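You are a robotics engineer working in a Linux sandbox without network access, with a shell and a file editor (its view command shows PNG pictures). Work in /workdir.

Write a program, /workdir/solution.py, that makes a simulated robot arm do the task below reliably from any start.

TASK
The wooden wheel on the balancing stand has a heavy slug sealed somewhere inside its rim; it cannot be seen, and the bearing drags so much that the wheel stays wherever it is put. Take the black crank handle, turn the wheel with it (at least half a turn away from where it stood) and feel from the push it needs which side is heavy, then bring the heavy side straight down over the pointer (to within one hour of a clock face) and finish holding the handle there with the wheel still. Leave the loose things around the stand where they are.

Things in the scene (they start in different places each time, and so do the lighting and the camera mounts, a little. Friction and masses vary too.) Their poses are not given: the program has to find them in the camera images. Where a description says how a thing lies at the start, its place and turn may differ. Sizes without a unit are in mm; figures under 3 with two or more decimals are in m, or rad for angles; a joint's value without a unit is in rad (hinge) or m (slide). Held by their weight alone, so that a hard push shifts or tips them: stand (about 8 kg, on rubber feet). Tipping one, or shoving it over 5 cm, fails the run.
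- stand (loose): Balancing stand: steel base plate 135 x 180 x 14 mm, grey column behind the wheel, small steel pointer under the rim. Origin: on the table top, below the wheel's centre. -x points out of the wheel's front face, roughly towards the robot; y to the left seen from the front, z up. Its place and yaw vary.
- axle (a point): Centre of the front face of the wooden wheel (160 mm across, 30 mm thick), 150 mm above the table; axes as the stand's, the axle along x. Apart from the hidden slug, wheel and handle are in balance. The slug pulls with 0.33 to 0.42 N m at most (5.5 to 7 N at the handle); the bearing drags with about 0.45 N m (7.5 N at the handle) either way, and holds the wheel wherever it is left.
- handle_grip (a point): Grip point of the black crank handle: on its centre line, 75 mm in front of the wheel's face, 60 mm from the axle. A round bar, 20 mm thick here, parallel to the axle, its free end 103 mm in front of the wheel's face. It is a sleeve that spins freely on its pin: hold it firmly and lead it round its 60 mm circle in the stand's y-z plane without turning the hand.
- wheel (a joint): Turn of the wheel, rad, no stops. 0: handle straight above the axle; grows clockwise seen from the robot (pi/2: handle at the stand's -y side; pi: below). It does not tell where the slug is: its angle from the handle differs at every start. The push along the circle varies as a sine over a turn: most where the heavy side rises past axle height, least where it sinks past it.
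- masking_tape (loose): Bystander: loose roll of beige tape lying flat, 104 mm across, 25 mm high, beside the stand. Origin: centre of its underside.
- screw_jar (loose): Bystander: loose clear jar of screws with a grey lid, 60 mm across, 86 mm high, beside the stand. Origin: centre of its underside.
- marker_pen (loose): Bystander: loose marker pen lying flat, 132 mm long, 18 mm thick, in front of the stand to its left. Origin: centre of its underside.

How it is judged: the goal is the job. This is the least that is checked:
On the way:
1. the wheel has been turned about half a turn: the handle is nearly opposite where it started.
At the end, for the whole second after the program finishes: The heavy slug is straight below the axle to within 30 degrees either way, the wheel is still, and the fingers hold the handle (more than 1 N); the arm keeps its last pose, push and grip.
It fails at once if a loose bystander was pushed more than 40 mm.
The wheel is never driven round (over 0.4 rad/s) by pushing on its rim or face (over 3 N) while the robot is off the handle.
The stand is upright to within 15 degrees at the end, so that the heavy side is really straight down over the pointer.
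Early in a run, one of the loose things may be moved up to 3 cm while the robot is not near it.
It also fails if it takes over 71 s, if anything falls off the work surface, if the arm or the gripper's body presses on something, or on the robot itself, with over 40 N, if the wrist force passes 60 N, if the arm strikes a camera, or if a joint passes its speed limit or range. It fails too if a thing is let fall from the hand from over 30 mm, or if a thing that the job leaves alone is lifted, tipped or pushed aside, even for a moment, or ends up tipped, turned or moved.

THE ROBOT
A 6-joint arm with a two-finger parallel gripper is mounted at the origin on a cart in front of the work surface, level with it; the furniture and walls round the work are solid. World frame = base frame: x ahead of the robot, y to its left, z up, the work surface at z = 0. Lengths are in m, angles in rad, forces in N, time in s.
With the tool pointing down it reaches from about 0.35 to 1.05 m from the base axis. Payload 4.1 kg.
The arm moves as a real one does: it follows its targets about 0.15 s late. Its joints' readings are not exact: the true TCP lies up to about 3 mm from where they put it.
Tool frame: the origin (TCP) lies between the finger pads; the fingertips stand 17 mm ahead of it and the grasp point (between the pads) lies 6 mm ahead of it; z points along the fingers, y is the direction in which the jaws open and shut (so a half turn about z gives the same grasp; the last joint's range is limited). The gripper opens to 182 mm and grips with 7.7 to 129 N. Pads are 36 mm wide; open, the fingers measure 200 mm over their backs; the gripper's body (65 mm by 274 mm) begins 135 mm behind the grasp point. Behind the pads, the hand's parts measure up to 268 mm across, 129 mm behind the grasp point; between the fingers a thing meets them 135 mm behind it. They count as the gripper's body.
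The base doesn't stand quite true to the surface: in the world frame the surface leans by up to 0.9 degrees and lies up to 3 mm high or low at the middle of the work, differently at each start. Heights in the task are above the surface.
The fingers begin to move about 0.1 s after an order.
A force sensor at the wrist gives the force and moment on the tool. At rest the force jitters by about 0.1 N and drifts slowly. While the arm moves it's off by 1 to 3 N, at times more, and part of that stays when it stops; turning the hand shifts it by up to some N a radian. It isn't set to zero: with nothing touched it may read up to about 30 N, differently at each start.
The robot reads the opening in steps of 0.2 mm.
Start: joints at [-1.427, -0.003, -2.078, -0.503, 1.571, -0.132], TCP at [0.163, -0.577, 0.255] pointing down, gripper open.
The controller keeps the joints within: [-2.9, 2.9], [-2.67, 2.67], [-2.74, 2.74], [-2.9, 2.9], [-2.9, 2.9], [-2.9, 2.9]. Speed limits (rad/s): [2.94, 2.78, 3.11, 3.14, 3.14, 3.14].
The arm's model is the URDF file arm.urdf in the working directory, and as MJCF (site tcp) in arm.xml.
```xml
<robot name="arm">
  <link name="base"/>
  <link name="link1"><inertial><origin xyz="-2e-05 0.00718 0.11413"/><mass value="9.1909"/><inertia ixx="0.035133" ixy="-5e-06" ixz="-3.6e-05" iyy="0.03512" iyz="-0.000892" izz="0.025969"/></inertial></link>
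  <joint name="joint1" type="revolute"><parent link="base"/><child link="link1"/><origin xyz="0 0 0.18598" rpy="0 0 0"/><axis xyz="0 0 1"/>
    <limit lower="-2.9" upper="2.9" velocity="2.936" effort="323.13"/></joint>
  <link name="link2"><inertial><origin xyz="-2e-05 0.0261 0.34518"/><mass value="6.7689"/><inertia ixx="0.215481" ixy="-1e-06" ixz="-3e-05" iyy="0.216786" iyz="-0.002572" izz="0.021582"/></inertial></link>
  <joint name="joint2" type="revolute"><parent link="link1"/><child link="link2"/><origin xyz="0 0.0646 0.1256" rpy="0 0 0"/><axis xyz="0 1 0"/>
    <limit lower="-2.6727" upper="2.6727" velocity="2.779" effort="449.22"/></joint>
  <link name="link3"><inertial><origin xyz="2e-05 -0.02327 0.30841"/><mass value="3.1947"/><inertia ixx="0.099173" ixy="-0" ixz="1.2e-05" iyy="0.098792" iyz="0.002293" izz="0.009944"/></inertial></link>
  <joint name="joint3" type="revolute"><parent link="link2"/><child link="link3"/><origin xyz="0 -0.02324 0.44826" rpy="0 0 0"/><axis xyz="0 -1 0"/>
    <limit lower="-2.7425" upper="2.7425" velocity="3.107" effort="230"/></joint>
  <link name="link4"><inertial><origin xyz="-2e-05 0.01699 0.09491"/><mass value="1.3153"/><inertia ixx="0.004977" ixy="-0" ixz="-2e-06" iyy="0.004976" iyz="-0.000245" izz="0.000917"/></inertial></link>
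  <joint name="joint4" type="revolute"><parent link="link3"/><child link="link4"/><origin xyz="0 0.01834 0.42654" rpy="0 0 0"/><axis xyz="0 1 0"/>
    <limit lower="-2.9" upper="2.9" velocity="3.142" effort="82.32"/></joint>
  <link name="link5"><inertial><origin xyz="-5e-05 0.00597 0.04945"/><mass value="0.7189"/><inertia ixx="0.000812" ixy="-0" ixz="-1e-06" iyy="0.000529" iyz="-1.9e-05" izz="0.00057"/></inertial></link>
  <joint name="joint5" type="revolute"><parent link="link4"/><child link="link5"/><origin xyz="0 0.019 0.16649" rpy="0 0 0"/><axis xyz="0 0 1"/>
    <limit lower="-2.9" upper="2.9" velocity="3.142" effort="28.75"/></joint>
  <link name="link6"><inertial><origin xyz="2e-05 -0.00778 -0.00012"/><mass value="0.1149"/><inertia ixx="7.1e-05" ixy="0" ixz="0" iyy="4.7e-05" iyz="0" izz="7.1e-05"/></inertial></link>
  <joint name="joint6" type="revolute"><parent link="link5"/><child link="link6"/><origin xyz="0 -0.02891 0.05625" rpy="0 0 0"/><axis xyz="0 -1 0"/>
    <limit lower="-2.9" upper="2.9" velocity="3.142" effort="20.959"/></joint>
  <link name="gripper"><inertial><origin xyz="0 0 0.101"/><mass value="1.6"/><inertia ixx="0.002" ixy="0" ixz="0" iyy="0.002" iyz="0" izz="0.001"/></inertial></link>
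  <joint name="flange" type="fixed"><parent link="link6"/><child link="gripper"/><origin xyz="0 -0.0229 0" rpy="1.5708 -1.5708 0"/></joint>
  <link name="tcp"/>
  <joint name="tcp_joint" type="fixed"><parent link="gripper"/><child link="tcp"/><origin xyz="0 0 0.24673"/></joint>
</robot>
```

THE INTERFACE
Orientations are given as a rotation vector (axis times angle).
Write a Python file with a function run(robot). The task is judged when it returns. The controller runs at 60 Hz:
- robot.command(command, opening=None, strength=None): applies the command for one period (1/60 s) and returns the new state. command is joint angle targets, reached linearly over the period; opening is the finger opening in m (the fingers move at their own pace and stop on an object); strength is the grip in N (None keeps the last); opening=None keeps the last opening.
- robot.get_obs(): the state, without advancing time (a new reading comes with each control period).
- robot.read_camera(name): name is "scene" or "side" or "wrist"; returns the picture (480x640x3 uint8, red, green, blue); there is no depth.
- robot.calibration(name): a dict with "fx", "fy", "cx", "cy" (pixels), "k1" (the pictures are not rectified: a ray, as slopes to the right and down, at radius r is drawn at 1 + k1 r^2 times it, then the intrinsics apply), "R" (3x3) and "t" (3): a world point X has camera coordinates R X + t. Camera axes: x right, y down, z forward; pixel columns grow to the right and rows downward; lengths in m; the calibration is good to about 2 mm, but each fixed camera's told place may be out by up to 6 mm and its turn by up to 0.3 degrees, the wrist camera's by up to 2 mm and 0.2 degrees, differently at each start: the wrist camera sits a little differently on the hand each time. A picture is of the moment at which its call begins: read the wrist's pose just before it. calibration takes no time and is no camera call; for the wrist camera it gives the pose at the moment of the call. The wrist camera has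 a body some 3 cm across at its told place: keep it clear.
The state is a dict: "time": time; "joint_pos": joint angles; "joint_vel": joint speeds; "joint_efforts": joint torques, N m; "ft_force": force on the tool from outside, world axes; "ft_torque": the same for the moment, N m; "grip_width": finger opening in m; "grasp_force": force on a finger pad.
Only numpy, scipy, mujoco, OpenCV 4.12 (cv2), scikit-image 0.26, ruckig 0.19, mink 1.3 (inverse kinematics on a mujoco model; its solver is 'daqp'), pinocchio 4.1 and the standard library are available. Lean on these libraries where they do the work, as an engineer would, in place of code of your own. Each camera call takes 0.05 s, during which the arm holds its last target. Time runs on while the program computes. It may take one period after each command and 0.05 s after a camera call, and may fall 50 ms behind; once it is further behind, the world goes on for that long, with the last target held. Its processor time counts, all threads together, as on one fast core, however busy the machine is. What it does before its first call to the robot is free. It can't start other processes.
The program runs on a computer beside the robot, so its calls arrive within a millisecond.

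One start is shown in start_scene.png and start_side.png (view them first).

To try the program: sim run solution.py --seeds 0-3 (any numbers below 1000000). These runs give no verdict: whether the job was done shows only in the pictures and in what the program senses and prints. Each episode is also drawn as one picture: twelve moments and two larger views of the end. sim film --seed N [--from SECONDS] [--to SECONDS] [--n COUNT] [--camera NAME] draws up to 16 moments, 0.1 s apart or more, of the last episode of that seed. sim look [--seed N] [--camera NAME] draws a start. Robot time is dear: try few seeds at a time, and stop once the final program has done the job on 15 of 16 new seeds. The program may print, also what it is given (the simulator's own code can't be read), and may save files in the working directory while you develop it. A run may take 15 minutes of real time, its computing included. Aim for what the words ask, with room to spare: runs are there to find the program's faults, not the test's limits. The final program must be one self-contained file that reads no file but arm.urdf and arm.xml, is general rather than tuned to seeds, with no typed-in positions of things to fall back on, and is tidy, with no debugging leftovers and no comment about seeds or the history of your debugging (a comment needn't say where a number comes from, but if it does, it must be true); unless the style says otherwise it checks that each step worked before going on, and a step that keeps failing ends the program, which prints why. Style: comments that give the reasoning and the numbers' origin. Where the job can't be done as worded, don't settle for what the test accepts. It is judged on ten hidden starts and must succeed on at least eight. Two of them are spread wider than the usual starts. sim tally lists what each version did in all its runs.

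View /workdir/start_scene.png

View /workdir/start_side.png

```bash
cd /workdir; ls -la; cat arm.xml; sim --help; nproc
```

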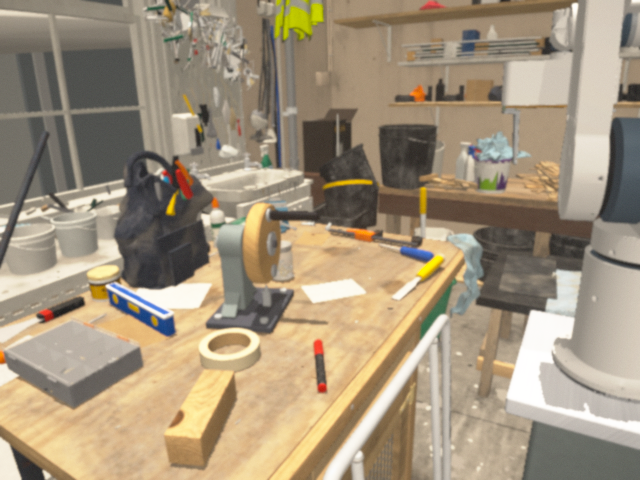

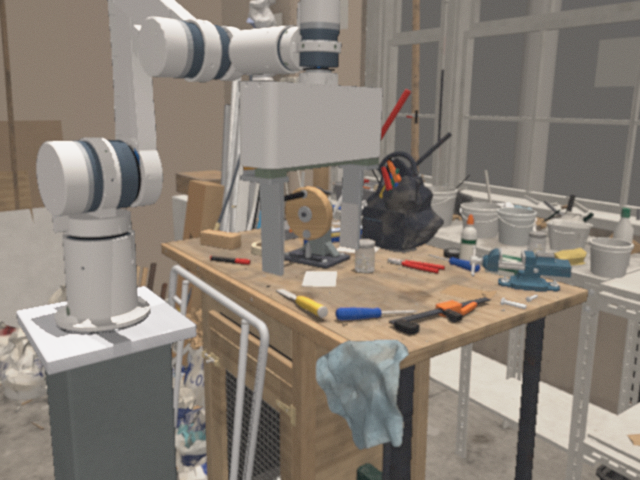

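```text
total 928
drwxr-xr-x  3 agent agent   4096 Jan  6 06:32 .
drwxr-xr-x 23 root  root    4096 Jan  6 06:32 ..
-rw-r--r--  1 agent agent   3058 Jan  1  1970 arm.urdf
-rw-r--r--  1 agent agent   2097 Jan  1  1970 arm.xml
drwxr-xr-x  2 agent agent   4096 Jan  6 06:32 pics
-rw-r--r--  1 agent agent 459499 Jan  1  1970 start_scene.png
-rw-r--r--  1 agent agent 463209 Jan  1  1970 start_side.png
<mujoco model="arm">
  <compiler angle="radian" eulerseq="XYZ"/>
  <worldbody>
    <body name="link1" pos="0 0 0.18598" euler="0 0 0">
      <joint name="joint1" axis="0 0 1" range="-2.9 2.9" armature="11.9"/>
      <inertial pos="-2e-05 0.00718 0.11413" mass="9.1909" fullinertia="0.035133 0.03512 0.025969 -5e-06 -3.6e-05 -0.000892"/>
      <body name="link2" pos="0 0.0646 0.1256" euler="0 0 0">
        <joint name="joint2" axis="0 1 0" range="-2.6727 2.6727" armature="20.3"/>
        <inertial pos="-2e-05 0.0261 0.34518" mass="6.7689" fullinertia="0.215481 0.216786 0.021582 -1e-06 -3e-05 -0.002572"/>
        <body name="link3" pos="0 -0.02324 0.44826" euler="0 0 0">
          <joint name="joint3" axis="0 -1 0" range="-2.7425 2.7425" armature="6.98"/>
          <inertial pos="2e-05 -0.02327 0.30841" mass="3.1947" fullinertia="0.099173 0.098792 0.009944 -0 1.2e-05 0.002293"/>
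          <body name="link4" pos="0 0.01834 0.42654" euler="0 0 0">
            <joint name="joint4" axis="0 1 0" range="-2.9 2.9" armature="0.504"/>
            <inertial pos="-2e-05 0.01699 0.09491" mass="1.3153" fullinertia="0.004977 0.004976 0.000917 -0 -2e-06 -0.000245"/>
            <body name="link5" pos="0 0.019 0.16649" euler="0 0 0">
              <joint name="joint5" axis="0 0 1" range="-2.9 2.9" armature="0.152"/>
              <inertial pos="-5e-05 0.00597 0.04945" mass="0.7189" fullinertia="0.000812 0.000529 0.00057 -0 -1e-06 -1.9e-05"/>
              <body name="link6" pos="0 -0.02891 0.05625" euler="0 0 0">
                <joint name="joint6" axis="0 -1 0" range="-2.9 2.9" armature="0.114"/>
                <inertial pos="2e-05 -0.00778 -0.00012" mass="0.1149" fullinertia="7.1e-05 4.7e-05 7.1e-05 0 0 0"/>
                <body name="gripper" pos="0 -0.0229 0" euler="1.5708 -1.5708 0">
                  <inertial pos="0 0 0.101" mass="1.6" diaginertia="0.002 0.002 0.001"/>
                  <site name="tcp" pos="0 0 0.24673"/>
                </body>
              </body>
            </body>
          </body>
        </body>
      </body>
    </body>
  </worldbody>
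</mujoco>usage: sim [-h] {run,look,film,tally} ...

positional arguments:
  {run,look,film,tally}

options:
  -h, --help            show this help message and exit
4
```

```bash
cd /workdir; sim run -h; sim look -h; sim film -h; ls pics; cat > probe.py <<'E'
import numpy as np, cv2, pickle
def run(robot):
    o=robot.get_obs(); print(o)
    for n in ['scene','side','wrist']:
        c=robot.calibration(n); print(n,c, 'pos',-np.array(c['R']).T@np.array(c['t']))
        cv2.imwrite(f'p_{n}.png',robot.read_camera(n)[...,::-1])
E
sim run probe.py --seeds 0; ls . pics
```

```text
usage: sim run [-h] [--seeds SEEDS] [--film] program

positional arguments:
  program

options:
  -h, --help     show this help message and exit
  --seeds SEEDS
  --film
usage: sim look [-h] [--seed SEED] [--camera CAMERA]

options:
  -h, --help       show this help message and exit
  --seed SEED
  --camera CAMERA
usage: sim film [-h] [--seed SEED] [--from START] [--to STOP] [--n N]
                [--camera CAMERA]

options:
  -h, --help       show this help message and exit
  --seed SEED
  --from START
  --to STOP
  --n N
  --camera CAMERA
seed 0: ran (1.45 s)
  peaks (forces smoothed over 0.04 s; joint_speed as a share of its limit): {'wrist_N': 0.04, 'joint_speed': 0.0}
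  printed:
    {'time': 0.0, 'joint_pos': array([-1.42752017, -0.00297331, -2.07831521, -0.50315436,  1.57080271,
           -0.1315582 ]), 'joint_vel': array([ 0.00027074, -0.00017593, -0.00097112, -0.00011849, -0.00032605,
           -0.00033961]), 'joint_efforts': array([-5.92914841e-02, -2.79537392e+01,  2.87496031e+01, -6.52954323e+00,
           -2.39133207e-02,  2.37844610e-02]), 'ft_force': array([  6.82339835,  13.26179091, -22.22289027]), 'ft_torque': array([ 0.45025561, -0.02372143,  0.12516864]), 'grasp_force': 0.0, 'grip_width': 0.182178}
    scene {'fx': 450.65181744904834, 'fy': 450.65181744904834, 'cx': 317.63830199464934, 'cy': 240.32618337921087, 'k1': -0.060336920783719904, 'R': array([[-0.87530703, -0.48274524, -0.02818939],
           [-0.11373074,  0.26217365, -0.95829552],
           [ 0.47000312, -0.8355968 , -0.28438541]]), 't': array([0.45663222, 0.20506053, 0.69424934])} pos [0.09671573 0.74678809 0.40681515]
    side {'fx': 570.9060913772526, 'fy': 570.9060913772526, 'cx': 315.38143366155447, 'cy': 219.9003965842839, 'k1': 0.050152010344428496, 'R': array([[ 0.80074471, -0.59833865, -0.02826251],
           [-0.13954111, -0.1404451 , -0.98020582],
           [ 0.58252569,  0.78883841, -0.19595351]]), 't': array([-0.46211462,  0.21446602,  1.31000382])} pos [-0.36314822 -1.27976167  0.45386017]
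    wrist {'fx': 413.9157320523545, 'fy': 413.9157320523545, 'cx': 321.5899312039213, 'cy': 238.89954313091508, 'k1': -0.07837673928315002, 'R': array([[-9.62585849e-01, -2.70975882e-01, -7.44900801e-04],
           [-2.65669654e-01,  9.43188046e-01,  1.99539330e-01],
           [-5.33677644e-02,  1.92271633e-01, -9.79889535e-01]]), 't': array([0.01102679, 0.56242658, 0.60592994])} pos [ 0.19237104 -0.64398918  0.4815264 ]
1 run
.:
arm.urdf
arm.xml
p_scene.png
p_side.png
p_wrist.png
pics
probe.py
start_scene.png
start_side.png

pics:
```

```bash
cd /workdir; for s in 1 2 3 4 5 6; do sim look --seed $s --camera scene; done; sim look --seed 1; ls pics; sim tally
```

View /workdir/p_wrist.png

```text
picture: /workdir/pics/look_1.png
picture: /workdir/pics/look_2.png
picture: /workdir/pics/look_3.png
picture: /workdir/pics/look_4.png
picture: /workdir/pics/look_5.png
picture: /workdir/pics/look_6.png
picture: /workdir/pics/look_7.png
look_1.png
look_2.png
look_3.png
look_4.png
look_5.png
look_6.png
look_7.png
version 1, probe.py: 1 runs, on seeds 0; peak wrist force 0 N, highest fall 0 mm, largest shift of a thing to be left alone 0 mm
The program as it stands hasn't run.
```

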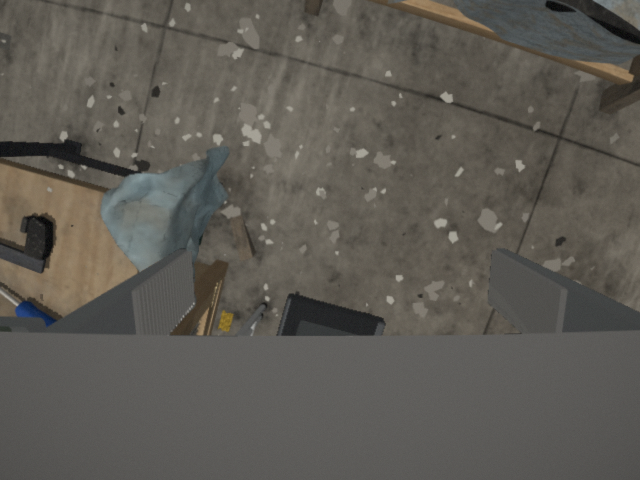

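```bash
cd /workdir; python -c "
import cv2,numpy as np
ims=[cv2.imread(f'pics/look_{i}.png') for i in range(1,7)]
print(ims[0].shape)
cv2.imwrite('m.png',np.vstack([np.hstack(ims[:3]),np.hstack(ims[3:])]))"
```

View /workdir/m.png

View /workdir/pics/look_7.png

```text
(480, 640, 3)
```

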